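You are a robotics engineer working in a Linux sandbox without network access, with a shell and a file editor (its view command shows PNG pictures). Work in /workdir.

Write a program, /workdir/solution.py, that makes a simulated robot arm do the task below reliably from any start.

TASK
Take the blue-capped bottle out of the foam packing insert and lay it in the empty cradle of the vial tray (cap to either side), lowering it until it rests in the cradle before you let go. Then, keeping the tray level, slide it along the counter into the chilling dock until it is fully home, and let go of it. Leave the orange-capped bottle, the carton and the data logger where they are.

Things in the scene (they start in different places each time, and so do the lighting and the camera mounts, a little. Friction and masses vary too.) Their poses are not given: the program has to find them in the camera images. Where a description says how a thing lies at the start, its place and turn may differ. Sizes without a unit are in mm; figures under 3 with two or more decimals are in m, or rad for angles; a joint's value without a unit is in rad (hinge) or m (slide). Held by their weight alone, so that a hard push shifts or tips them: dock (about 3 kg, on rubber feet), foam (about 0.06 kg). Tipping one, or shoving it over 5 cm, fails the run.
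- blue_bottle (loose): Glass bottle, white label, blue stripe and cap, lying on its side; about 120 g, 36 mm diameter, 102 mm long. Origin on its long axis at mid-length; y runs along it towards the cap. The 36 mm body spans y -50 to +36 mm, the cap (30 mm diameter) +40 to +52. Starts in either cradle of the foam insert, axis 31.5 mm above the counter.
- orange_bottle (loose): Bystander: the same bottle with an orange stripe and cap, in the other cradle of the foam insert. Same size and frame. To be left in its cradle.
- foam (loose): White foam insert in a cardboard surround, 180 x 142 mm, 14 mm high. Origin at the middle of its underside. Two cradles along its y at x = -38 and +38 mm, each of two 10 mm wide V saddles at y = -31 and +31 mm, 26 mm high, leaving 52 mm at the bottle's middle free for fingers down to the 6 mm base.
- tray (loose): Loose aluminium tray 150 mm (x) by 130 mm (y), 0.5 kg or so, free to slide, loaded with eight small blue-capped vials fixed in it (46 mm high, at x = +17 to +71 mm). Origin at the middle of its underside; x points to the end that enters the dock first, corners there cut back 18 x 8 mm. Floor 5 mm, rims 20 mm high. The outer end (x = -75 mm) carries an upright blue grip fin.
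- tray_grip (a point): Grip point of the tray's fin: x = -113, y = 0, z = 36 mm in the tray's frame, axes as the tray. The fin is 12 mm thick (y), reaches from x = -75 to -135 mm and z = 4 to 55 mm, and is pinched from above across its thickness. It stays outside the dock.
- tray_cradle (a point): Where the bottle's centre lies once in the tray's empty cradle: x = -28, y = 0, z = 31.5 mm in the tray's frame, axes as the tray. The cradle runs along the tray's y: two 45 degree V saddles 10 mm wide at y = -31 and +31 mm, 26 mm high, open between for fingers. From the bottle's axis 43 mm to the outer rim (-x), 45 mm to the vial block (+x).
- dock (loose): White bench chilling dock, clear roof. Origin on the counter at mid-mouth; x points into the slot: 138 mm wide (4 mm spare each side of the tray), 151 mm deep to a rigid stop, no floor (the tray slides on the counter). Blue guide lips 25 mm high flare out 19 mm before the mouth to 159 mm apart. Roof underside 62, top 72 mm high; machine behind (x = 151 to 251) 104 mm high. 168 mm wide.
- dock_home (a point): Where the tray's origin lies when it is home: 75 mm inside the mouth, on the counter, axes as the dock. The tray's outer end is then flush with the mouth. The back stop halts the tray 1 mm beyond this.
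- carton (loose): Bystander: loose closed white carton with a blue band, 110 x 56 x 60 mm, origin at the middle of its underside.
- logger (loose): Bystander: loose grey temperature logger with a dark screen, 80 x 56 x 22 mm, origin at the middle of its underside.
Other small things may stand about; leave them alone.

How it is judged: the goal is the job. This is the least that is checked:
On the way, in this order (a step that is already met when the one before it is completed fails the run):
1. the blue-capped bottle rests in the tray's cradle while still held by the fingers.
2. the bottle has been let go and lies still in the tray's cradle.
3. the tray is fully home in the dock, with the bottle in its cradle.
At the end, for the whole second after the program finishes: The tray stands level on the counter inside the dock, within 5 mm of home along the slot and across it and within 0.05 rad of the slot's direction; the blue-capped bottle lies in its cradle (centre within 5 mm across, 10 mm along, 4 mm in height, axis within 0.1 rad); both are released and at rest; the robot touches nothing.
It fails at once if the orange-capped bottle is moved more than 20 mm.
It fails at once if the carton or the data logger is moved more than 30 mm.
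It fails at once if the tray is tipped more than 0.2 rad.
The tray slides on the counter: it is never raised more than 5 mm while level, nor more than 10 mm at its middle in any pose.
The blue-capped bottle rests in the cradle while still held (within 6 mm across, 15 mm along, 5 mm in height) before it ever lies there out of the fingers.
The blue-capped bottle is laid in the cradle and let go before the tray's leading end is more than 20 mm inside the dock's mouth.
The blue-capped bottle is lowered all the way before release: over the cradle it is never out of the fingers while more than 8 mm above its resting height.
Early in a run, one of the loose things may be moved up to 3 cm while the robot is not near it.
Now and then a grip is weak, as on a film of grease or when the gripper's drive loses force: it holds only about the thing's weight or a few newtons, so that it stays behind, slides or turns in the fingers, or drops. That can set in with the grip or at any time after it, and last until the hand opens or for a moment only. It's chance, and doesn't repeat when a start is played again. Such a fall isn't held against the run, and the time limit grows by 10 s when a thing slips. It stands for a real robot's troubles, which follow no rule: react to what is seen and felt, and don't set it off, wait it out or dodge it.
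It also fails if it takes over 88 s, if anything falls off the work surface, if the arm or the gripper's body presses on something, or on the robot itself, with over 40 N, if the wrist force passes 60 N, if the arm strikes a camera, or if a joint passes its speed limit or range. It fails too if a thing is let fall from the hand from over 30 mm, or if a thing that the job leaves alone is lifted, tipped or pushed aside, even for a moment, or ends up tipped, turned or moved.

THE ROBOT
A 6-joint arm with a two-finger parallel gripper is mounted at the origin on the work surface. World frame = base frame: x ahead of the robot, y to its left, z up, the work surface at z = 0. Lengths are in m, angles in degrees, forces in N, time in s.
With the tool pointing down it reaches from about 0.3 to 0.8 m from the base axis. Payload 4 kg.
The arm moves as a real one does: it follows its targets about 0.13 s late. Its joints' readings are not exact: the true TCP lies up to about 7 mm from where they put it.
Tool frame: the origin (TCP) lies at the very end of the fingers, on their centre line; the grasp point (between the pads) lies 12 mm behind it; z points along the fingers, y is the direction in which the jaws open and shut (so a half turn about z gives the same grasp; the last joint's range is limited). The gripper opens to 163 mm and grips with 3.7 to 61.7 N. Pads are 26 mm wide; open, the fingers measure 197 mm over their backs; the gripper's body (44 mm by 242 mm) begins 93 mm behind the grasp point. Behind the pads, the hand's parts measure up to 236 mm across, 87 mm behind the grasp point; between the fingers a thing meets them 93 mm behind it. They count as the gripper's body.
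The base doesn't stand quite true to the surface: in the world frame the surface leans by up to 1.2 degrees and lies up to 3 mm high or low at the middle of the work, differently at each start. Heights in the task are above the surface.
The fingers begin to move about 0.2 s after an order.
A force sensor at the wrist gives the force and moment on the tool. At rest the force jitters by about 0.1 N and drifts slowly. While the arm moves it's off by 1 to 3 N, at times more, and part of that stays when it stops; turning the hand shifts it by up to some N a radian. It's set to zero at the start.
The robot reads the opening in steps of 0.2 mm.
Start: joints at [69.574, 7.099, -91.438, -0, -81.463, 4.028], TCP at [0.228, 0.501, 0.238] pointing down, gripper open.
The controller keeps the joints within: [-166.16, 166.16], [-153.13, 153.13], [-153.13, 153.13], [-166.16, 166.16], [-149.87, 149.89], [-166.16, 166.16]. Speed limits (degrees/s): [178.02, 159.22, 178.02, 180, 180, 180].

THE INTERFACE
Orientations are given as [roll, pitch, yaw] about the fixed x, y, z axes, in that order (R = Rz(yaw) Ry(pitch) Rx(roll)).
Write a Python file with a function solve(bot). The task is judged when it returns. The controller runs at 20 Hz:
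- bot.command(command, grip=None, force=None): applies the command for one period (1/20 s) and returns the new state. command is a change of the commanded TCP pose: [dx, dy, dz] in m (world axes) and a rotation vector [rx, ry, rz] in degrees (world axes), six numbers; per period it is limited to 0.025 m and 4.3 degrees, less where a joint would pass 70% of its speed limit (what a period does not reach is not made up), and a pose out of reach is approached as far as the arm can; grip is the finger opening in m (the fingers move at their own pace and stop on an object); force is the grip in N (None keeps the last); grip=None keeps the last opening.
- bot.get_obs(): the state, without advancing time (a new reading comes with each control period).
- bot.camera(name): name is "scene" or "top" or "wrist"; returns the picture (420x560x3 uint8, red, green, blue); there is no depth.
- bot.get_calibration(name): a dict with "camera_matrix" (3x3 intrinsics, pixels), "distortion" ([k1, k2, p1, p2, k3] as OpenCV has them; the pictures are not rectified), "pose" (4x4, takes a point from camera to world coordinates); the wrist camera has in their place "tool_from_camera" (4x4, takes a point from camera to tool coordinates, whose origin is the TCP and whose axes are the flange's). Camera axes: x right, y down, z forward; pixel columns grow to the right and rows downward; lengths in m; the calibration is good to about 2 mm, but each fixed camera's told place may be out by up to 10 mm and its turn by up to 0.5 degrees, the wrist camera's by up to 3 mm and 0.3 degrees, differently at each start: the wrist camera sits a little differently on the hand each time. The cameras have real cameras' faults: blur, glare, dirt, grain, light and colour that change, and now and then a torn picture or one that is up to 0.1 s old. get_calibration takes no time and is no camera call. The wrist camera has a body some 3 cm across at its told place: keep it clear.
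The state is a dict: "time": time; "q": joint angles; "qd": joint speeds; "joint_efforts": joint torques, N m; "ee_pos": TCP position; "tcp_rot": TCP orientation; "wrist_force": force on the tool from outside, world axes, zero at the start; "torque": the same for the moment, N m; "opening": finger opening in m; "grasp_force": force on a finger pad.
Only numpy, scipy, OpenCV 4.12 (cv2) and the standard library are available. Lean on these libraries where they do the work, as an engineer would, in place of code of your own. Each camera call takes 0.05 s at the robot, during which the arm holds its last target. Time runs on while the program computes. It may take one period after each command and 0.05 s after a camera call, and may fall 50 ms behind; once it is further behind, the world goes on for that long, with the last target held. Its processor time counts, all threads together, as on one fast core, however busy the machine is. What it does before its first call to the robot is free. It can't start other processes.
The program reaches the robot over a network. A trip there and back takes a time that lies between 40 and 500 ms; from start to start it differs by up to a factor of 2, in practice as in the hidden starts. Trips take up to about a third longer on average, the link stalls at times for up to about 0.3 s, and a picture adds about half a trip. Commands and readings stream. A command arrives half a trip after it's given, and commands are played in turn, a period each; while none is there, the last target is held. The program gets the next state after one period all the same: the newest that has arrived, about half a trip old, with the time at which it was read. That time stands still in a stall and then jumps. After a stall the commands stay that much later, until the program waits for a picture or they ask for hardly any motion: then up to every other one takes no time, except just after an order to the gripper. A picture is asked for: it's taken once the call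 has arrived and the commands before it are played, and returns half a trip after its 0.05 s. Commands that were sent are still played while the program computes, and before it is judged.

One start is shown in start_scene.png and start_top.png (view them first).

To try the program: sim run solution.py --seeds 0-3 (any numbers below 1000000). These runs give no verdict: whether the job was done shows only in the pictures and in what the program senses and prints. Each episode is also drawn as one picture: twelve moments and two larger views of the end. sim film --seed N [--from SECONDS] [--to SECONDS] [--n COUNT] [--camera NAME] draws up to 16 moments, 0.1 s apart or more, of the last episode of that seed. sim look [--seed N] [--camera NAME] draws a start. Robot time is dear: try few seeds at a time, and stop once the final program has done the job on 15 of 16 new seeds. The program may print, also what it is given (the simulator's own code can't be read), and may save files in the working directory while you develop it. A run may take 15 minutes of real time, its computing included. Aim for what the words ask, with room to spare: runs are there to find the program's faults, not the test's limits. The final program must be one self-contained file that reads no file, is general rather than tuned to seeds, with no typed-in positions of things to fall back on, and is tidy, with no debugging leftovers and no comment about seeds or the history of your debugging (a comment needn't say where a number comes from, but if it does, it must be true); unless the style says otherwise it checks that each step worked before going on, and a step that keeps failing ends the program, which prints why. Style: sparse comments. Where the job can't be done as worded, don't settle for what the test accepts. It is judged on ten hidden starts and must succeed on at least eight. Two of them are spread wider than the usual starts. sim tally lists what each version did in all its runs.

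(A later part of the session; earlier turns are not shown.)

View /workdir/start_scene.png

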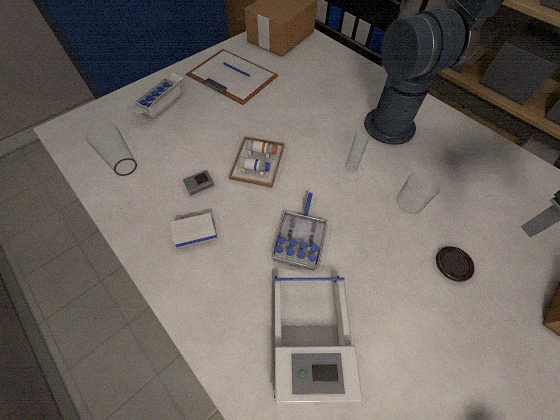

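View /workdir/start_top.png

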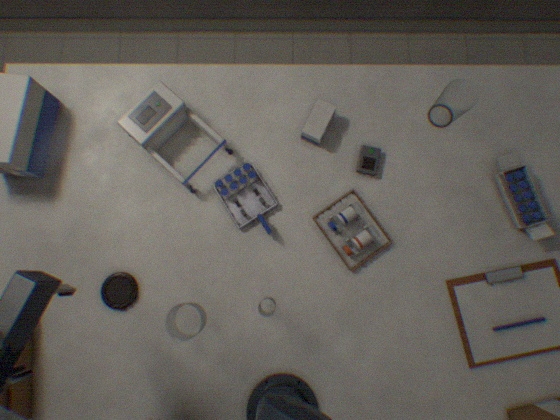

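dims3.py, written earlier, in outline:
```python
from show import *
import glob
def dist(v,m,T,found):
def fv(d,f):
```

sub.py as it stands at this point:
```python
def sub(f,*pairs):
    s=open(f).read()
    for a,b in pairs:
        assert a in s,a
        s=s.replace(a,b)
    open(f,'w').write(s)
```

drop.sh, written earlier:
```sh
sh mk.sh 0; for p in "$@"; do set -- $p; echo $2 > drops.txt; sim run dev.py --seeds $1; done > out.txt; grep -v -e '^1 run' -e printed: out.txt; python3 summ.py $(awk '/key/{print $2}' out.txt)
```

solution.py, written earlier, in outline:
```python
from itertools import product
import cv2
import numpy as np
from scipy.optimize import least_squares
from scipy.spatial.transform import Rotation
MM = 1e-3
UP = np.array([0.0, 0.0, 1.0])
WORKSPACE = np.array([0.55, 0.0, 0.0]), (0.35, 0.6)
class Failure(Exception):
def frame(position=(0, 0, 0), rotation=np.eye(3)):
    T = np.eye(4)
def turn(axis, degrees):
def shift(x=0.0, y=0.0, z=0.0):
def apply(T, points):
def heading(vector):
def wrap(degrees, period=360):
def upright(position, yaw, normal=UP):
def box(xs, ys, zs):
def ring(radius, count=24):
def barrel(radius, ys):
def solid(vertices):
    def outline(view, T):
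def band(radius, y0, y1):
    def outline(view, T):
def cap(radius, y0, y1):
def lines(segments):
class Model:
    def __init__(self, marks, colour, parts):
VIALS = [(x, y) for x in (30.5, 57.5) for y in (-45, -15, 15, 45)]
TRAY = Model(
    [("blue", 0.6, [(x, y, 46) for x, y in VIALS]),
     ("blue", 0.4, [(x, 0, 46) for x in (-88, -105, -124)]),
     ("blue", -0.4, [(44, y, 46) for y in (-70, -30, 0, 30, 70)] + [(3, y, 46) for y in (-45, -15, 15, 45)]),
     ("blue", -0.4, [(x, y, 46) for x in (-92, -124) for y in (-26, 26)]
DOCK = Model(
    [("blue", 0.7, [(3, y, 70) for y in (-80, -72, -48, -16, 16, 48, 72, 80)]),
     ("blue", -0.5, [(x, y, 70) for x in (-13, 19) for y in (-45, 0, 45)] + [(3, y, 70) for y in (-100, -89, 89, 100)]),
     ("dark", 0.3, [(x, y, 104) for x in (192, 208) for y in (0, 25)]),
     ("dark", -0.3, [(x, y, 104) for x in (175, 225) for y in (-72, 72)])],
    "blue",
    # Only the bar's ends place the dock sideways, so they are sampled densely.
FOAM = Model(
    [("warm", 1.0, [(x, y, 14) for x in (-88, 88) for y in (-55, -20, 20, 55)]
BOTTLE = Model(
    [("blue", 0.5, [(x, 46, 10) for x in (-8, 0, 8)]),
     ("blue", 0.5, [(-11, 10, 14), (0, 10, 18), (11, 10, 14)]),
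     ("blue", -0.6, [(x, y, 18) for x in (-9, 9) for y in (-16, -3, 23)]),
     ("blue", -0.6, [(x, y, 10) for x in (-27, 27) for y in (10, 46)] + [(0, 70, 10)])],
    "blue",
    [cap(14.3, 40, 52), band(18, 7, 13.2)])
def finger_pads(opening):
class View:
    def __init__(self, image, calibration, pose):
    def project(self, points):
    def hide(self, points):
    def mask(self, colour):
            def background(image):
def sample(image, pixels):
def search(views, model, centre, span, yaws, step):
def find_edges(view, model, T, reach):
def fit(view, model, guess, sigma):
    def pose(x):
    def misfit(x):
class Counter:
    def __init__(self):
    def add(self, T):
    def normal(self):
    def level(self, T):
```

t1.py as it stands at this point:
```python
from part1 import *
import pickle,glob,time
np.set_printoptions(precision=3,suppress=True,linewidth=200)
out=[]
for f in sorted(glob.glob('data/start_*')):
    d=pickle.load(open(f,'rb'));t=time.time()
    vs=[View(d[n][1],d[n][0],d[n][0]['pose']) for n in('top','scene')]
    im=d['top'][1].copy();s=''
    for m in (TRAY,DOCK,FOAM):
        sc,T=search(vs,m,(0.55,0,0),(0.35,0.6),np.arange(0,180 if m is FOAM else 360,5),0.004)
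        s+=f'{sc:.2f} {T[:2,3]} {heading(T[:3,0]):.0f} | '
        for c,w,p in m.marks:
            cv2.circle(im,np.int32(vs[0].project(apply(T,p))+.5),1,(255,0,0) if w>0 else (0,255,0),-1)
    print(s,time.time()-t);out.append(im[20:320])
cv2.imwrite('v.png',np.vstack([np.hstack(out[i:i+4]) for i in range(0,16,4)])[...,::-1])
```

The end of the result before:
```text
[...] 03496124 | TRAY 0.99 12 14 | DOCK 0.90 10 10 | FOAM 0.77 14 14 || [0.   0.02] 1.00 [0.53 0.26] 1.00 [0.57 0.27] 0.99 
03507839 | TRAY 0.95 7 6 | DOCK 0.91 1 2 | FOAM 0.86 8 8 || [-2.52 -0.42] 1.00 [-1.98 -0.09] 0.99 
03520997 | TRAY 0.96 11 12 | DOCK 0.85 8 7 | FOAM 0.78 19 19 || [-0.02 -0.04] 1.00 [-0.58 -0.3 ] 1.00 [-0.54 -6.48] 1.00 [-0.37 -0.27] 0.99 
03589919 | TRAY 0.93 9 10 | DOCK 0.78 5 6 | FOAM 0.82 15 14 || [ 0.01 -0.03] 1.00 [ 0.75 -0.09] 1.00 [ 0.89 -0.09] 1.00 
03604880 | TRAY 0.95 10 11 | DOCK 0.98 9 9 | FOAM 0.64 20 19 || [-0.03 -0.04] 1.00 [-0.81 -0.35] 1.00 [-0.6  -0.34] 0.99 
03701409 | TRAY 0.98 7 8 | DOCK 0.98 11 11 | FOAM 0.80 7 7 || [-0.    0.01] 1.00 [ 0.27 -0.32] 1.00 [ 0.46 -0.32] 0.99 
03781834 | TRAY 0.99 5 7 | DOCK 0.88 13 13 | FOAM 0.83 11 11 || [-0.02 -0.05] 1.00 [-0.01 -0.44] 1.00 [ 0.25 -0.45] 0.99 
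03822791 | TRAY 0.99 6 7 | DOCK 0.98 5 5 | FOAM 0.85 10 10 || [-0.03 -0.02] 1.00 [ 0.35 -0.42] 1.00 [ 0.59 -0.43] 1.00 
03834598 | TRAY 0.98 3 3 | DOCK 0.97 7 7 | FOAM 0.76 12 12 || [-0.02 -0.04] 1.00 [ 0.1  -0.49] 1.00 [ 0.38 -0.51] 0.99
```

```bash
cd /workdir; cat > t6.py <<'E'
from dims3 import *
R=[]
for fn in sorted(glob.glob('data/start_*')):
    d=pickle.load(open(fn,'rb'));r=[]
    for m,name,B in((TRAY,'TRAY',box((-140,80),(-70,70),(0,50))),(DOCK,'DOCK',box((-20,255),(-90,90),(0,104))),(FOAM,'FOAM',box((-95,95),(-76,76),(0,30)))):
        vs=[View(d[n][1],d[n][0],d[n][0]['pose']) for n in('top','scene')];Y=np.arange(0,180 if m is FOAM else 360,5)
        sc,T=search(vs,m,*WORKSPACE,Y,.004)
        for v in vs: v.hide(apply(T,B))
        r+=[sc,search(vs,m,*WORKSPACE,Y,.004)[0]]
    R.append(r)
print(np.array(R))
E
python3 t6.py
cat > mk.sh <<'E'
cat part1.py part2.py part3.py | grep -v 'DBG' > solution.py; (cat part1.py part2.py part3.py wrap.py; echo "_VERBOSE = ${1:-0}") > dev.py
E
sh mk.sh; python3 -c "import solution"; awk 'length>120' solution.py; sed -n '/^# Motion/,$p' solution.py
```

```text
[[0.95 0.46 0.94 0.52 0.81 0.48]
 [0.99 0.42 0.95 0.45 0.87 0.47]
 [0.98 0.44 0.87 0.53 0.79 0.47]
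 [0.97 0.42 0.92 0.42 0.85 0.5 ]
 [0.99 0.41 0.97 0.51 0.81 0.45]
 [0.99 0.42 0.96 0.5  0.84 0.48]
 [0.94 0.51 0.9  0.42 0.53 0.41]
 [0.99 0.41 0.91 0.45 0.84 0.5 ]
 [0.99 0.44 0.91 0.44 0.77 0.48]
 [0.96 0.4  0.86 0.55 0.79 0.52]
 [0.94 0.44 0.78 0.51 0.81 0.47]
 [0.95 0.44 0.98 0.39 0.64 0.45]
 [0.98 0.47 0.98 0.44 0.79 0.45]
 [0.99 0.44 0.88 0.45 0.82 0.46]
 [0.99 0.46 0.99 0.47 0.84 0.47]
 [0.97 0.44 0.97 0.44 0.76 0.49]]
            return np.abs(self.state["qd"]).max() < 0.6 and np.linalg.norm(offset) < 3 * MM and np.linalg.norm(rotation) < 0.5
            report = f"tray is {(depth - HOME) / MM:+.1f} mm along, {aside / MM:+.1f} mm across, {skew:+.1f} deg from home"
# Motion

class Arm:
    PERIOD = 0.05

    def __init__(self, bot):
        self.bot, self.state = bot, bot.get_obs()
        self.target, self.width = self.pose(), self.state["opening"]

    def pose(self):
        rotation = Rotation.from_euler("xyz", self.state["tcp_rot"], degrees=True)
        return frame(self.state["ee_pos"], rotation.as_matrix())

    def step(self, target=None, grip=None, force=None):
        target = self.target if target is None else target
        self.state = self.bot.command(np.concatenate(difference(self.target, target)), grip=grip, force=force)
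        self.target = target

    def wait(self, seconds, until=lambda: False):
        end = self.state["time"] + seconds
        while self.state["time"] < end:
            self.step()
            if until():
                return True
        return False

    def path(self, start, goal, speed, spin=70, ramp=0.35, ease=1.0):
        offset, rotation = difference(start, goal)
        cruise = max(np.linalg.norm(offset) / speed, np.linalg.norm(rotation) / spin, 0.1)
        pace = np.convolve(np.ones(int(np.ceil(cruise / self.PERIOD))),
                           np.hanning(int(ramp / self.PERIOD) + 3)[1:-1])
        # Long moves bow outwards rather than cut across the things standing near the base.
        middle = (start[:3, 3] + offset / 2) * (1, 1, 0)
        radius = min(np.hypot(*start[:2, 3]), np.hypot(*goal[:2, 3]), 0.5)
        bow = middle * max(radius / np.linalg.norm(middle) - 1, 0) * (np.linalg.norm(offset) > 0.25)
        for s in (np.cumsum(pace) / pace.sum()) ** ease:
            yield frame(start[:3, 3] + s * offset + 4 * s * (1 - s) * bow,
                        Rotation.from_rotvec(s * rotation, degrees=True).as_matrix() @ start[:3, :3])

    def move(self, goal, speed=0.35, stop=lambda: False, **options):
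        """Returns False if stop() ended the move early."""
        for target in self.path(self.target, goal, speed, **options):
            self.step(target)
            if stop():
                return False
        return True

    def settle(self, stop=lambda: False):
        def arrived():
            offset, rotation = difference(self.pose(), self.target)
            return np.abs(self.state["qd"]).max() < 0.6 and np.linalg.norm(offset) < 3 * MM and np.linalg.norm(rotation) < 0.5
        self.wait(1.6, lambda: stop() or arrived())
        return not stop()

    def rest_force(self, periods=3):
        readings = []
        for _ in range(periods):
            self.step()
            readings.append(self.state["wrist_force"])
        return np.mean(readings, 0)

    def force_since(self, rest):
        return self.state["wrist_force"] - rest

    def open_to(self, opening):
        self.step(grip=opening)
        if not self.wait(3, lambda: abs(self.state["opening"] - opening) < 2 * MM):
            raise Failure("the fingers do not open")

    def close(self, force):
        self.step(grip=0.0, force=force)
        widths = [self.state["opening"]]

        def stopped():
            widths.append(self.state["opening"])
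            return len(widths) > 6 and np.ptp(widths[-5:]) < 0.3 * MM and widths[-1] < widths[0] - 2 * MM
        self.wait(2.5, stopped)
        self.width = self.state["opening"]
        return self.width

    def grip_changed(self, margin=2.5 * MM):
        return abs(self.state["opening"] - self.width) > margin

    def wrist_angle(self, T):
        """About where the last joint stands with the tool at T."""
        return wrap(heading(T[:3, 3]) + 4 - heading(T[:3, 0]))

    def recoil(self, height):
        """Cancel the motion still under way and go back up from where the hand was last seen."""
        self.move(shift(z=self.pose()[2, 3] + height - self.target[2, 3]) @ self.target, 0.25, ramp=0.1)

    def rise(self, height, stop=lambda: False):
        """Straight up, with a soft start: a brisk one swings the fingers sideways."""
        gain = height - self.target[2, 3]
        return gain < 5 * MM or self.move(shift(z=gain) @ self.target, 0.07, stop, ramp=0.5, ease=2)

    def travel(self, goal, speed=0.35, stop=lambda: False, **options):
        """Like move, but turns the hand the way round that keeps its last joint in range."""
        start = self.target
        swing = (wrap(heading(goal[:3, 3]) - heading(start[:3, 3]))
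                 - (self.wrist_angle(goal) - self.wrist_angle(start)))
        if abs(swing) > 170:
            halfway = frame((start[:3, 3] + goal[:3, 3]) / 2, (turn("z", swing / 2) @ start)[:3, :3])
            if not self.move(halfway, speed, stop, **options):
                return False
        return self.move(goal, speed, stop, **options)


def difference(a, b):
    return b[:3, 3] - a[:3, 3], Rotation.from_matrix(b[:3, :3] @ a[:3, :3].T).as_rotvec(degrees=True)


def agree(a, b):
    return np.linalg.norm(a[:2, 3] - b[:2, 3]) < 4 * MM


def apart(a, b):
    return np.linalg.norm(a[:3, 3] - b[:3, 3])


# The job

DOWN = turn("x", 180)
CRADLE = shift(-28 * MM, 0, 31.5 * MM)
HOME = 75 * MM
FIN_GRIP = shift(-113 * MM, 0, 17 * MM) @ DOWN
BOTTLE_FORCE, FIN_FORCES = 25, (20, 30, 30, 40)
WIDE, NARROW = 160 * MM, 46 * MM
CARRY = 82 * MM
GOOD_FIT = 0.6

# What the fingers must not land on: (x range, y range, height) in mm, in each thing's own frame.
TRAY_SOLIDS = ([((-75, 75), (-65, 65), 5), ((17, 75), (-65, 65), 46), ((-135, -75), (-6, 6), 55),
                ((-75, -71), (-65, 65), 20)]
               + [((-75, 75), (y - 2, y + 2), 20) for y in (-63, 63)]
               + [((-52, -4), (y - 5, y + 5), 26) for y in (-31, 31)])
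FOAM_SOLIDS = ([((-90, 90), (-71, 71), 6)]
               + [((x - 2, x + 2), (-71, 71), 14) for x in (-88, 88)]
               + [((-90, 90), (y - 2, y + 2), 14) for y in (-69, 69)]
               + [((x - 24, x + 24), (y - 5, y + 5), 26) for x in (-38, 38) for y in (-31, 31)])
DOCK_SOLIDS = [((0, 251), (-84, 84), 104), ((-19, 0), (69, 84), 25), ((-19, 0), (-84, -69), 25)]
BOTTLE_SOLIDS = [((-18, 18), (-52, 52), 18)]


class Job:
    def __init__(self, bot):
        self.bot, self.arm, self.counter = bot, Arm(bot), Counter()
        self.optics = bot.get_calibration("wrist")
        self.mount = np.array(self.optics["tool_from_camera"])
        self.first_views = self.tray = self.dock = self.foam = self.bottle = self.orange = None

    def say(self, text):
        print(f"{self.arm.state['time']:5.1f} s  {text}")

    def run(self):
        self.calibrate_mount()
        self.survey()
        self.inspect()
        self.approach_bottle()
        self.load_tray()
        self.dock_tray()

    # Looking

    def fixed_views(self):
        calibrations = {name: self.bot.get_calibration(name) for name in ("top", "scene")}
        return [View(self.bot.camera(name), c, np.array(c["pose"])) for name, c in calibrations.items()]

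    def wrist_view(self):
        """A picture from the hand at rest in free space, with the hand itself masked out."""
        self.arm.settle()
        image = self.bot.camera("wrist")
        self.arm.state = self.bot.get_obs()
        tool = self.arm.target = self.arm.pose()
        view = View(image, self.optics, tool @ self.mount)
        half = self.arm.state["opening"] / MM / 2
        for side in (-1, 1):
            view.hide(apply(tool, np.vstack([box((-12, 13), (side * half, side * (half + 15)), (0,)),
                                             box((-12, 15), (side * half, side * (half + 24)), (-100,))])))
            view.hide(apply(tool, box((0, 20), (side * half, side * (half + 55)), (-100,))))
        view.hide(apply(tool, box((-60, 15), (-125, 125), (-104,))))
        return view

    def calibrate_mount(self):
        for _ in range(3):
            view = View(self.bot.camera("wrist"), self.optics, self.mount)
            pads = finger_pads(self.arm.state["opening"])
            error, quality = fit(view, pads, np.eye(4), (3, 3, 2, 0.01, 0.01, 0.1))
            if quality > 0.7 and np.linalg.norm(error[:3, 3]) < 7 * MM:
                self.mount = np.linalg.inv(error) @ self.mount
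                return
        self.say("fingers not seen clearly; using the wrist camera's told mount")

    def survey(self):
        for _ in range(3):
            self.first_views = self.fixed_views()
            found = [search(self.first_views, model, *WORKSPACE, np.arange(0, turns, 5), 4 * MM)
                     for model, turns in ((TRAY, 360), (DOCK, 360), (FOAM, 180))]
            if min(score for score, _ in found) > 0.35:
                self.tray, self.dock, self.foam = (T for _, T in found)
                return
        raise Failure("tray, dock and foam not all found by the fixed cameras")

    def locate(self, view, model, near):
        """Pose of a thing standing on the counter, or None. It may have moved since it was last seen."""
        start = self.counter.under(near)
        yaws = heading(near[:3, 0]) + np.arange(-24, 25, 2)
        _, rough = search([view], model, start[:3, 3], 56 * MM, yaws, 2 * MM)
        tilt = 0.15 if model is DOCK else 0.7
        T, quality = fit(view, model, self.counter.under(rough), (8, 8, 5, tilt, tilt, 4))
        return T if quality > GOOD_FIT else None

    def locate_bottle(self, view, centre, span, yaws):
        score, rough = search([view], BOTTLE, centre, span, yaws, 2 * MM)
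        if score < 0.5:
            return None
        T, quality = fit(view, BOTTLE, self.counter.level(rough), (8, 8, 8, 8, 0.01, 8))
        return T if quality > GOOD_FIT else None

    def observe(self, what, measure):
        """Repeat a measurement until it succeeds, shifting the camera in case dirt or glare is in the way."""
        home = self.arm.target
        for x, y in ((0, 0), (0, 0), (0, 0), (-25, 20), (-10, -25), (15, 0), (0, 0)):
            if x or y:
                self.arm.move(home @ shift(x * MM, y * MM, -15 * MM), 0.15)
            result = measure(self.wrist_view())
            if result:
                return result
        raise Failure(f"cannot make out {what}")

    def inspect(self):
        """Look down on tray and dock together, and see whether the bottle lies in the cradle."""
        self.arm.rise(self.counter.under(self.arm.target, CARRY)[2, 3])
        self.arm.step(grip=WIDE)
        depth = self.tray_in_dock()[0]
        front, rear = max(depth + 0.07, 0.015), depth - 0.135
        height = np.clip((front - rear) / 0.92 - 0.11, 0.15, 0.28)
        self.arm.travel(self.counter.under(self.dock) @ shift(front - 0.115, 0, height) @ DOWN)
        view = self.observe("the tray and the dock", self.measure_docking)
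        self.counter.add(self.tray)
        self.counter.add(self.dock)
        return view

    def measure_docking(self, view):
        dock = self.locate(view, DOCK, self.dock)
        if dock is None:
            return None
        view.hide(apply(dock, box((-1, 8), (-86, 86), (70, 72))))
        tray = self.locate(view, TRAY, self.tray)
        if tray is None:
            return None
        confirmed = agree(dock, self.dock) and agree(tray, self.tray)
        self.dock, self.tray = dock, tray
        return view if confirmed else None

    def tray_in_dock(self):
        T = np.linalg.inv(self.counter.level(self.dock)) @ self.tray
        return T[0, 3], T[1, 3], heading(T[:3, 0])

    def seated(self, view):
        """Whether the bottle lies in the tray's cradle; a second picture is taken before saying no."""
        seat = self.tray @ CRADLE
        for retake in (False, True):
            view = self.wrist_view() if retake else view
            bottle = self.locate_bottle(view, seat[:3, 3], 16 * MM, heading(seat[:3, 0]) + np.array([0, 180]))
            if bottle is not None:
                T = np.linalg.inv(seat) @ bottle
                if np.all(np.abs(T[:3, 3]) < np.array([4, 7, 7]) * MM) and abs(T[1, 1]) > np.cos(0.15):
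                    return True
        return False

    def measure_foam(self, view):
        foam = self.locate(view, FOAM, self.foam)
        if foam is None:
            return False
        confirmed, self.foam = agree(foam, self.foam), foam

        def orangeness(seat):
            marks = apply(seat, box((-6, 0, 6), (-46, -10, 10, 46), (16,)))
            return sample(view.mask("warm"), view.project(marks)[None]).mean()

        seats = [foam @ shift(x * MM, 0, 31.5 * MM) for x in (-38, 38)]
        found = [(*search([view], BOTTLE, seat[:3, 3], 14 * MM, heading(seat[:3, 0]) + np.array([0, 180]), 2 * MM), i)
                 for i, seat in enumerate(seats)]
        score, rough, i = max(found, key=lambda result: result[0])
        start = seats[i] @ shift(y=apply(np.linalg.inv(seats[i]), rough[:3, 3])[1])
        start = start @ turn("z", 180 * (start[:3, 1] @ rough[:3, 1] < 0))
        bottle, quality = fit(view, BOTTLE, start, (0.3, 5, 0.1, 0.1, 0.01, 0.1))
        if score > 0.55 and quality > 0.5:
            self.bottle, self.orange = bottle, seats[1 - i]
        elif self.bottle is None:
            self.orange = max(seats, key=orangeness)
        else:
            return False
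        return confirmed

    def approach_bottle(self):
        wrist = self.arm.wrist_angle(self.across(self.tray @ CRADLE, 0))
        self.arm.travel(self.across(self.foam @ shift(z=0.145), wrist) @ shift(x=-40 * MM))
        self.observe("the foam insert", self.measure_foam)
        if self.bottle is None:
            self.say("the blue-capped bottle is not seen squarely in a cradle; looking for it")
            self.find_bottle()
        else:
            self.arm.step(grip=58 * MM)
            self.arm.move(self.across(self.bottle) @ shift(-10 * MM, 0, -42 * MM), 0.2)
            self.observe("the blue-capped bottle in the foam", self.measure_foam)
        self.counter.add(self.foam)

    def spot_bottle(self):
        """Roughly where the lost bottle lies: under the hand, or else anywhere in the fixed views."""
        view = self.wrist_view()
        for name, model in (("tray", TRAY), ("foam", FOAM)):
            T = getattr(self, name)
            if apart(T, self.counter.under(self.arm.target)) < 0.18:
                seen = self.locate(view, model, T)
                setattr(self, name, T if seen is None else seen)
        view.hide(apply(self.tray, box((19, 69), (-56, 56), (46,))))
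        view.hide(apply(self.tray, box((-135, -75), (-6, 6), (20, 55))))
        centre = self.counter.under(self.arm.target, 25 * MM)[:3, 3]
        score, T = search([view], BOTTLE, centre, 0.24, np.arange(0, 360, 8), 2.5 * MM)
        if score > 0.62:
            return T
        views = self.fixed_views()
        for view, first in zip(views, self.first_views):
            view.hidden = cv2.dilate(np.uint8(first.mask("blue") > 0.4), np.ones((3, 3)))
        score, T = max((search([view], BOTTLE, WORKSPACE[0] + 18 * MM * UP, WORKSPACE[1], np.arange(0, 360, 12), 3 * MM)
                        for view in views), key=lambda found: found[0])
        return T if score > 0.5 else None

    def find_bottle(self, expected=None):
        """Find the bottle wherever it has come to rest; two looks must agree."""
        arm = self.arm
        arm.rise(self.counter.under(arm.target, CARRY)[2, 3])
        arm.step(grip=WIDE)
        spot = arm.target
        for _ in range(4):
            bottle, expected = expected, None
            if bottle is None:
                arm.travel(self.counter.under(spot, 0.2) @ DOWN @ shift(x=-20 * MM))
                bottle = self.spot_bottle()
            if bottle is None:
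                spot = turn("z", 15 * np.sign(heading(self.tray[:3, 3]) - heading(spot[:3, 3]))) @ spot
                continue
            if not 0.3 < np.hypot(*bottle[:2, 3]) < 0.8:
                raise Failure("the bottle has rolled out of reach")
            spot = self.across(bottle)
            for x, height in ((-50, 125), (-25, 90)):
                if bottle is not None:
                    arm.travel(self.counter.under(self.across(bottle), height * MM) @ DOWN @ shift(x * MM))
                    before, yaws = bottle, heading(bottle[:3, 0]) + np.arange(-20, 21, 4)
                    bottle = self.locate_bottle(self.wrist_view(), before[:3, 3], 30 * MM, yaws)
            if bottle is not None and apart(before, bottle) < 7 * MM:
                self.bottle = self.counter.under(bottle, 18 * MM) if self.on_counter(bottle) else bottle
                return
        raise Failure("cannot find the bottle again")

    # The bottle

    def handier(self, tools, wrist=None):
        """The tool pose that keeps the last joint near mid-range and near where it is."""
        wrist = self.arm.wrist_angle(self.arm.target) if wrist is None else wrist
        return min(tools, key=lambda T: abs(self.arm.wrist_angle(T)) + 0.5 * abs(self.arm.wrist_angle(T) - wrist))

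    def across(self, thing, wrist=None):
        """Tool pose at the thing's origin with the jaws across its y axis."""
        level = upright(thing[:3, 3], heading(thing[:3, 1]), self.counter.normal())
        return self.handier([level @ turn("z", a) @ DOWN for a in (0, 180)], wrist)

    def headroom(self, T, xs, ys):
        """Least height of a grid of points (mm, about T) above the counter and the known things on it."""
        points = apply(T, box(xs, ys, (0,)))
        room = apply(np.linalg.inv(self.counter.under(T)), points)[:, 2].min()
        for thing, solids in ((self.tray, TRAY_SOLIDS), (self.foam, FOAM_SOLIDS), (self.dock, DOCK_SOLIDS),
                              (self.orange, BOTTLE_SOLIDS)):
            x, y, z = apply(np.linalg.inv(thing), points).T / MM
            for (x0, x1), (y0, y1), top in solids:
                over = (x > x0 - 1.5) & (x < x1 + 1.5) & (y > y0 - 1.5) & (y < y1 + 1.5)
                room = min(room, (z[over] - top).min(initial=1000) * MM)
        return room

    def on_counter(self, bottle):
        lying = self.counter.under(bottle, 18 * MM)
        return apart(lying, bottle) < 8 * MM and self.headroom(lying, (-9, 0, 9), range(-45, 46, 5)) > 17 * MM

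    def fingers_fit(self, grasp, opening, width, aside=0):
        swept = np.append(np.linspace(-opening / 2 - 15, -width / 2 - aside, 8),
                          np.linspace(width / 2 - aside, opening / 2 + 15, 8))
        return self.headroom(grasp, np.linspace(-13, 13, 7), swept) > 3.5 * MM

    def plan_grasp(self):
        """The deepest, most central grasp whose fingers have room: (tool pose, opening), or None."""
        options = product((15, 11, 8, 5), (0, -5, 5, -10, 10, -14, 14, -18, 18, -22, 22),
                          ((58, 0), (50, 0), (44, 0), (48, -4), (48, 4)))
        for depth, along, (opening, aside) in sorted(options, key=lambda o: abs(o[1]) / 2 - o[0] - o[2][0] / 4):
            grasp = self.across(self.bottle @ shift(y=along * MM)) @ shift(0, aside * MM, depth * MM)
            if self.fingers_fit(grasp, opening, 36, aside):
                return grasp, opening * MM
        return None

    def reach_down(self, goal, opening, feel=0.0):
        """Lower the open fingers, the last stretch (feel) slowly; False if they meet anything."""
        arm = self.arm
        drop = -apply(np.linalg.inv(goal), arm.target[:3, 3])[2]
        arm.step(grip=opening)
        arm.travel(goal @ shift(z=-drop), 0.25)
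        arm.settle()
        arm.open_to(opening)
        rest = arm.rest_force()

        def bumped():
            return np.linalg.norm(arm.force_since(rest)) > 6

        if (arm.move(goal @ shift(z=-min(feel, drop)), 0.07, bumped, ramp=0.6)
                and (not feel or arm.move(goal, 0.011, bumped, ramp=0.1)) and arm.settle(bumped)):
            return True
        self.say("the fingers met something on the way down")
        arm.recoil(8 * MM)
        return False

    def lift(self, grasp, opening, width):
        """Close on the bottle and lift it; a grip that proves weak is put back and taken again."""
        arm = self.arm
        height = max(self.counter.under(grasp, CARRY)[2, 3], grasp[2, 3] + 30 * MM)

        def failing():
            return arm.grip_changed() or arm.state["grasp_force"] < BOTTLE_FORCE / 3

        for _ in range(3):
            if abs(arm.close(BOTTLE_FORCE) - width) > 3.5 * MM:
                break
            if not failing() and arm.rise(height, failing):
                return True
            if arm.grip_changed():
                arm.rise(height)
                return False
            self.say("weak grip on the bottle; putting it back to grip again")
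            if not (arm.move(grasp, 0.05, arm.grip_changed) and arm.settle(arm.grip_changed)):
                arm.recoil(10 * MM)
                return False
            arm.open_to(opening)
        arm.open_to(opening)
        return False

    def set_down(self, goal, opening):
        """Lower the bottle until it bears on its support, then let go. False if it slipped out first."""
        arm = self.arm
        lowered = (arm.move(shift(z=arm.target[2, 3] - goal[2, 3]) @ goal, 0.1, arm.grip_changed, ramp=0.25)
                   and arm.move(shift(z=7 * MM) @ goal, 0.055, arm.grip_changed, ramp=0.5)
                   and arm.settle(arm.grip_changed))
        if not lowered:
            arm.recoil(10 * MM)
            return False
        rest = arm.rest_force()
        if not arm.move(shift(z=-5 * MM) @ goal, 0.004, lambda: arm.force_since(rest)[2] > 2.5, ramp=0.1):
            arm.recoil(0)
        arm.wait(0.5)
        resting = not arm.grip_changed()
        arm.open_to(opening)
        return resting

    def pull_clear(self):
        """Take a hemmed-in bottle by its ends and put it on open counter; returns where."""
        self.say("no room beside the bottle; moving it clear by its ends")
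        middle = self.across(self.bottle @ shift(y=MM) @ turn("z", 90))
        grasps = [T for T in (middle @ shift(z=depth * MM) for depth in (11, 8, 5, 2)) if self.fingers_fit(T, 116, 102)]
        places = [self.counter.under(shift(x * MM, y * MM) @ self.bottle, 18 * MM)
                  for x, y in product(range(-150, 151, 30), repeat=2) if np.hypot(x, y) > 40]
        between = frame((self.tray[:3, 3] + self.foam[:3, 3]) / 2)
        places.sort(key=lambda T: apart(T, self.bottle) + apart(T, between) / 2)
        place = next((T for T in places if self.headroom(T, range(-48, 49, 8), range(-80, 81, 8)) > 17 * MM), None)
        if not grasps or place is None:
            raise Failure("the bottle lies where the fingers have no room")
        if self.reach_down(grasps[0], 116 * MM, 55 * MM) and self.lift(grasps[0], 116 * MM, 102 * MM):
            self.set_down(place @ np.linalg.inv(self.bottle) @ grasps[0], 116 * MM)
        return place

    def tool_at_cradle(self, held):
        seat = self.counter.level(self.tray) @ CRADLE
        tool = self.handier([seat @ turn("z", a) @ np.linalg.inv(held) for a in (0, 180)])
        # The fingers must come down between the saddles, even if the bottle is held off-centre.
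        along = apply(np.linalg.inv(seat), tool[:3, 3])[1]
        return frame(seat[:3, 1] * (np.clip(along, -9 * MM, 9 * MM) - along)) @ tool

    def measure_grip(self, view, expected):
        """The held bottle's pose in the tool frame; it can only have slid, or turned about the jaw axis."""
        tool = self.arm.pose()
        T, quality = fit(view, BOTTLE, tool @ expected, (0.5, 1, 2, 1.5, 0.01, 0.3))
        if quality < 0.75:
            starts = [tool @ expected @ shift(z=z * MM) @ turn("x", pitch)
                      for z, pitch in product((0, -9), (-30, -15, 0, 15, 30))]
            T, quality = max([fit(view, BOTTLE, start, (0.5, 3, 5, 8, 0.01, 0.3)) for start in starts]
                             + [(T, quality + 0.05)], key=lambda found: found[1])
        return np.linalg.inv(tool) @ T if quality > 0.5 else None

    def place(self, grasp):
        """Carry the bottle to the tray, seat it and let go. False if it left the fingers on the way."""
        arm = self.arm
        held = np.linalg.inv(grasp) @ self.bottle
        held[1, 3] = 0

        def measure(view):
            if arm.grip_changed():
                return held, self.tray
            grip = self.measure_grip(view, held)
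            view.hide(apply(arm.pose() @ held, barrel(20, (-52, 54))))
            tray = self.locate(view, TRAY, self.tray)
            return None if grip is None or tray is None else (grip, tray)

        for _ in range(4):
            above = shift(z=CARRY - 17 * MM) @ self.tool_at_cradle(held)
            if not arm.travel(above, 0.2, arm.grip_changed, spin=50, ramp=0.6):
                return False
            seen = self.observe("the tray and the held bottle", measure)
            if arm.grip_changed():
                return False
            expected, (held, self.tray) = self.tray, seen
            if agree(expected, self.tray):
                self.counter.add(self.tray)
                return self.set_down(self.tool_at_cradle(held), NARROW)
        raise Failure("the tray is not seen twice in the same place")

    def load_tray(self):
        feel, hemmed_in = 0.0, False
        for _ in range(5):
            plan = None if hemmed_in else self.plan_grasp()
            hemmed_in, expected = False, None
            if plan is None:
                expected = self.pull_clear()
            elif not self.reach_down(*plan, feel):
                hemmed_in = self.on_counter(self.bottle)
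            elif self.lift(*plan, 36 * MM) and self.place(plan[0]):
                if self.seated(self.inspect()):
                    return
                self.say("the bottle is not seated; taking it up again")
                self.arm.travel(self.counter.under(self.across(self.tray @ CRADLE), 0.2) @ DOWN)
            else:
                self.say("the bottle is not in the hand; looking for it")
            self.find_bottle(expected)
            # On the open counter there may be things beside it that are not modelled.
            feel = (58 if self.on_counter(self.bottle) else 15) * MM
        raise Failure("could not lay the bottle in the cradle")

    # The tray

    def slide_tray(self, rest):
        """Square the pinched tray up to the dock and slide it to the back stop. Returns what ended the move."""
        arm, dock = self.arm, self.counter.level(self.dock)
        start, _, height = apply(np.linalg.inv(dock), (arm.target @ np.linalg.inv(FIN_GRIP))[:3, 3])
        # Each leg: depth in the dock, speed, greatest push.
        legs = [(min(start, -115 * MM), 0.035, 14)] if start < -HOME else []
        if start < HOME - 6 * MM:
            legs.append((HOME - 4 * MM, 0.04, 14))
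        legs.append((HOME + 10 * MM, 0.004, 7))
        line, give = arm.target, np.zeros(3)
        for depth, speed, limit in legs:
            for line in arm.path(line, dock @ shift(depth, 0, height) @ FIN_GRIP, speed, spin=12):
                along, aside, down = arm.force_since(rest) @ line[:3, :3]
                # Keep the tray bearing lightly on the counter, and yield to the guide lips.
                give[2] += 0.012 * MM * np.clip(down - np.clip(down, -7, 0), -8, 4)
                if abs(aside) > 5:
                    give[1] += 0.05 * MM * np.sign(aside)
                elif depth > 0:
                    # Under load the hand is dragged off its line.
                    give[1] -= 0.05 * apply(np.linalg.inv(line), arm.state["ee_pos"])[1]
                arm.step(line @ shift(*give))
                if arm.grip_changed(1.5 * MM):
                    return "the fin turned in the fingers"
                if -along > limit or abs(aside) > 15 or abs(down) > 38:
                    arm.move(arm.pose(), 0.05, ramp=0.1)
                    return "the tray was stopped"
        return "no stop was felt"

    def push_home(self, force):
        arm = self.arm
        grip = self.counter.level(self.tray) @ FIN_GRIP
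        arm.step(grip=50 * MM)
        arm.travel(shift(z=CARRY - 17 * MM) @ grip, 0.3)
        if not self.reach_down(grip, 50 * MM):
            return "the fin was not reached"
        rest = arm.rest_force()
        outcome = self.slide_tray(rest) if abs(arm.close(force) - 12 * MM) < 3 * MM else "the fin was missed"
        arm.open_to(40 * MM)
        self.tray = arm.pose() @ np.linalg.inv(FIN_GRIP)
        return outcome

    def dock_tray(self):
        for force in FIN_FORCES:
            outcome = self.push_home(force)
            view = self.inspect()
            depth, aside, skew = self.tray_in_dock()
            report = f"tray is {(depth - HOME) / MM:+.1f} mm along, {aside / MM:+.1f} mm across, {skew:+.1f} deg from home"
            if -2.5 * MM < depth - HOME < 4 * MM and abs(aside) < 4.5 * MM and abs(skew) < 2.5:
                if not self.seated(view):
                    raise Failure("the tray is home, but the bottle is not seen in its cradle")
                self.say(f"done: {report}")
                return
            self.say(f"{outcome}: {report}; gripping again")
        raise Failure("could not slide the tray home")


def solve(bot):
    try:
        Job(bot).run()
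    except Failure as reason:
        print(f"Gave up: {reason}")
```

```bash
cd /workdir; python3 - <<'E'
from sub import sub
sub('part2.py',("""            return np.abs(self.state["qd"]).max() < 0.6 and np.linalg.norm(offset) < 3 * MM and np.linalg.norm(rotation) < 0.5
""","""            still = np.abs(self.state["qd"]).max() < 0.6
            return still and np.linalg.norm(offset) < 3 * MM and np.linalg.norm(rotation) < 0.5
"""))
sub('part3.py',('''report = f"tray is {(depth - HOME) / MM:+.1f} mm along, {aside / MM:+.1f} mm across, {skew:+.1f} deg from home"''',
'''report = f"tray off home by {(depth - HOME) / MM:+.1f} mm along, {aside / MM:+.1f} across, {skew:+.1f} deg"'''),
("""    def approach_bottle(self):
        wrist = self.arm.wrist_angle(self.across(self.tray @ CRADLE, 0))
        self.arm.travel(self.across(self.foam @ shift(z=0.145), wrist) @ shift(x=-40 * MM))
        self.observe("the foam insert", self.measure_foam)
""","""    def look_at_foam(self):
        wrist = self.arm.wrist_angle(self.across(self.tray @ CRADLE, 0))
        self.arm.travel(self.across(self.foam @ shift(z=0.145), wrist) @ shift(x=-40 * MM))
        self.observe("the foam insert", self.measure_foam)

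    def approach_bottle(self):
        try:
            self.look_at_foam()
        except Failure:
            self.say("that was not the foam insert; trying the next best match")
            for view in self.first_views:
                view.hide(apply(self.foam, box((-110, 110), (-90, 90), (14,))))
            _, self.foam = search(self.first_views, FOAM, *WORKSPACE, np.arange(0, 180, 5), 4 * MM)
            self.look_at_foam()
"""),
("        return np.linalg.inv(tool) @ T if quality > 0.5 else None","        return np.linalg.inv(tool) @ T if quality > 0.5 else expected"),
("return None if grip is None or tray is None else (grip, tray)","return None if tray is None else (grip, tray)"),
("""                self.say("the bottle is not in the hand; looking for it")
""","""                self.say("the bottle has slipped; looking for it")
                self.empty_hand(*plan)
"""),
("""            if arm.grip_changed():
                arm.rise(height)
                return False
""","""            if arm.grip_changed():
                return False
"""),
("""    def pull_clear(self):""","""    def empty_hand(self, grasp, opening):
        \"\"\"Rise; a slipped bottle that still hangs in the fingers goes back to where it was taken from.\"\"\"
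        arm = self.arm
        self.rise_clear()
        arm.wait(0.5)
        if arm.state["grasp_force"] > 1 and arm.state["opening"] > 20 * MM:
            arm.width = arm.state["opening"]
            if arm.travel(shift(z=arm.target[2, 3] - grasp[2, 3]) @ grasp, 0.2, arm.grip_changed, spin=50):
                self.set_down(grasp, opening)

    def pull_clear(self):"""),
("        self.arm.rise(self.counter.under(self.arm.target, CARRY)[2, 3])\n        self.arm.step(grip=WIDE)","        self.rise_clear()\n        self.arm.step(grip=WIDE)"),
("        arm.rise(self.counter.under(arm.target, CARRY)[2, 3])\n","        self.rise_clear()\n"),
("    # Looking\n","""    def rise_clear(self):
        self.arm.rise(self.counter.under(self.arm.target, CARRY)[2, 3])

    # Looking
"""),
("grasps = [T for T in (middle @ shift(z=depth * MM) for depth in (11, 8, 5, 2)) if self.fingers_fit(T, 116, 102)]",
 "grasps = [middle @ shift(z=depth * MM) for depth in (11, 8, 5, 2)]\n        grasp = next((T for T in grasps if self.fingers_fit(T, 116, 102)), None)"),
("if not grasps or place is None","if grasp is None or place is None"),("grasps[0]","grasp"))
E
cat >> wrap.py <<'E'
if 'foam' in _H:
    _sv = Job.survey
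    def _s(self):
        _sv(self); self.foam = shift(-0.06, 0.24) @ self.foam
    Job.survey = _s
if 'hang' in _H:
    _pl = Job.place; _k = [0]
    def _pp(self, g):
        _k[0] += 1
        if _k[0] == 1:
            self.arm.move(shift(0, 0.06) @ self.arm.target, 0.2); return False
        return _pl(self, g)
    Job.place = _pp
if 'weak' in _H:
    _st = Arm.step; _w = [0]
    def _ss(self, *a, **k):
        _st(self, *a, **k)
        if self.state['grasp_force'] > 20 and 0.033 < self.state['opening'] < 0.04:
            _w[0] += 1
            if 22 < _w[0] < 26: self.state = dict(self.state, grasp_force=2.0)
    Arm.step = _ss
if 'fixed' in _H:
    _se = search
    def search(views, model, centre, span, *a):
        sc, T = _se(views, model, centre, span, *a)
        return (0.0 if np.isscalar(span) and span > 0.2 else sc), T
E
echo "foam hang weak" > hacks.txt; sh drop.sh "20"; echo "fixed" > hacks.txt; sh drop.sh "21 3.0"; echo > hacks.txt;  awk 'length>120' solution.py
```

```text
seed 20: ran (72.39 s, 2.12 s of it while the program computed)
  peaks (forces smoothed over 0.04 s; joint_speed as a share of its limit): {'wrist_N': 17.6, 'joint_speed': 0.35}
    key 03482416
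      4.0 s  DBG tray in dock [-127.268  -26.101   15.558] plane [-0.001 -0.003 -0.005]
          fit 5 FOAM 0.05 [417.819  19.18   -5.383] [ -0.121  -0.01  -11.886]
          fit 6 FOAM 0.07 [416.539  16.278  -5.443] [ -0.122  -0.009 -12.825]
          fit 7 FOAM 0.07 [416.838  16.486  -5.374] [ -0.121  -0.01  -12.471]
          fit 8 FOAM 0.11 [488.452 -13.299  -4.724] [ -0.196   0.014 -16.99 ]
          fit 9 FOAM 0.0 [446.59   44.307  -5.476] [-0.176  0.079 10.971]
          fit 10 FOAM 0.02 [421.014  15.57   -4.949] [-0.147  0.043 -5.201]
          fit 11 FOAM 0.06 [415.692  14.717  -5.255] [ -0.132  -0.017 -12.269]
     11.6 s  that was not the foam insert; trying the next best match
     14.9 s  DBG plan 15 0 58 0
     20.2 s  the bottle has slipped; looking for it
     25.7 s  DBG touch [-1.576  0.157  2.647] at -0.3
     29.8 s  DBG spot 0.99 [ 0.572 -0.247  0.025]
     32.2 s  DBG found [ 579.244 -247.761   29.598] [ 579.244 -247.761   29.598] [-0.11   0.994  0.008] 1.3
     32.2 s  DBG plan 15 0 58 0
     37.6 s  weak grip on the bottle; putting it back to grip again
     43.7 s  DBG grip 0.88 [0.158 0.728 1.861] [-0.337 -1.089 -0.023]
     48.2 s  DBG touch [-0.524  0.95   3.14 ] at -0.7
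     52.9 s  DBG tray in dock [-127.014  -26.298   15.71 ] plane [ 0.    -0.013 -0.003]
     52.9 s  DBG seat [-0.392 -1.223 -0.997] [-0.009  1.    -0.024]
     67.4 s  DBG blocked [75.709 -0.425  0.753] -8.1 2.3 -9.9 give [ 0.    -2.263 -2.087]
     70.8 s  DBG tray in dock [76.007  0.489  0.104] plane [-0.001 -0.014 -0.002]
     70.8 s  DBG seat [ 0.454 -0.944 -2.411] [ 0.001  1.    -0.007]
     70.8 s  done: tray off home by +1.0 mm along, +0.5 across, +0.1 deg
seed 20 drawn, picture: /workdir/pics/film_40_20.png
03482416 weak [(38.43, 35.8, 6.2)] 1 push Fz pct [-1.5  6.3  7.1 11.1 16.2]
seed 21: ran (60.82 s, 1.83 s of it while the program computed)
  peaks (forces smoothed over 0.04 s; joint_speed as a share of its limit): {'wrist_N': 17.42, 'joint_speed': 0.38}
    key 03828460
      3.9 s  DBG tray in dock [-123.306   28.924  -12.383] plane [-0.005 -0.003  0.001]
          fit 7 BOTTLE 0.71 [ 571.385 -267.696   33.931] [-0.448  1.19   1.039]
      8.9 s  DBG plan 15 0 58 0
       INDUCED DROP 15.0083 [ 0.534 -0.112  0.083]
     15.4 s  the bottle has slipped; looking for it
     17.2 s  DBG spot 0.00 [ 0.513 -0.144  0.024]
     17.2 s  DBG spot fixed 1.00 [ 0.529 -0.132  0.018]
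     20.4 s  DBG found [ 515.707 -141.953   15.089] [ 515.707 -141.953   18.892] [-0.652  0.758 -0.023] 2.3
     20.4 s  DBG plan 11 0 58 0
     32.4 s  DBG grip 0.98 [ 0.414 -0.424  0.248] [-0.086 -0.046 -0.042]
     36.7 s  DBG touch [0.352 1.05  6.231] at 0.4
     41.8 s  DBG tray in dock [-118.433   39.207  -18.829] plane [-0.014 -0.011  0.007]
     41.8 s  DBG seat [-1.103  0.151 -2.611] [-0.008  1.    -0.01 ]
     55.8 s  DBG blocked [75.681  0.196 -1.089] -7.5 -0.3 -5.0 give [ 0.    -0.299  1.925]
     59.2 s  DBG tray in dock [76.361 -0.736 -0.102] plane [-0.016 -0.012  0.007]
     59.2 s  DBG seat [-0.178 -0.116 -1.859] [-0.009  1.    -0.012]
     59.2 s  done: tray off home by +1.4 mm along, -0.7 across, -0.1 deg
seed 21 drawn, picture: /workdir/pics/film_41_21.png
03828460 weak [(12.0, 36.7, 0.4)] 1 push Fz pct [-4.6 -3.5 -1.3  7.8 17.9]
```

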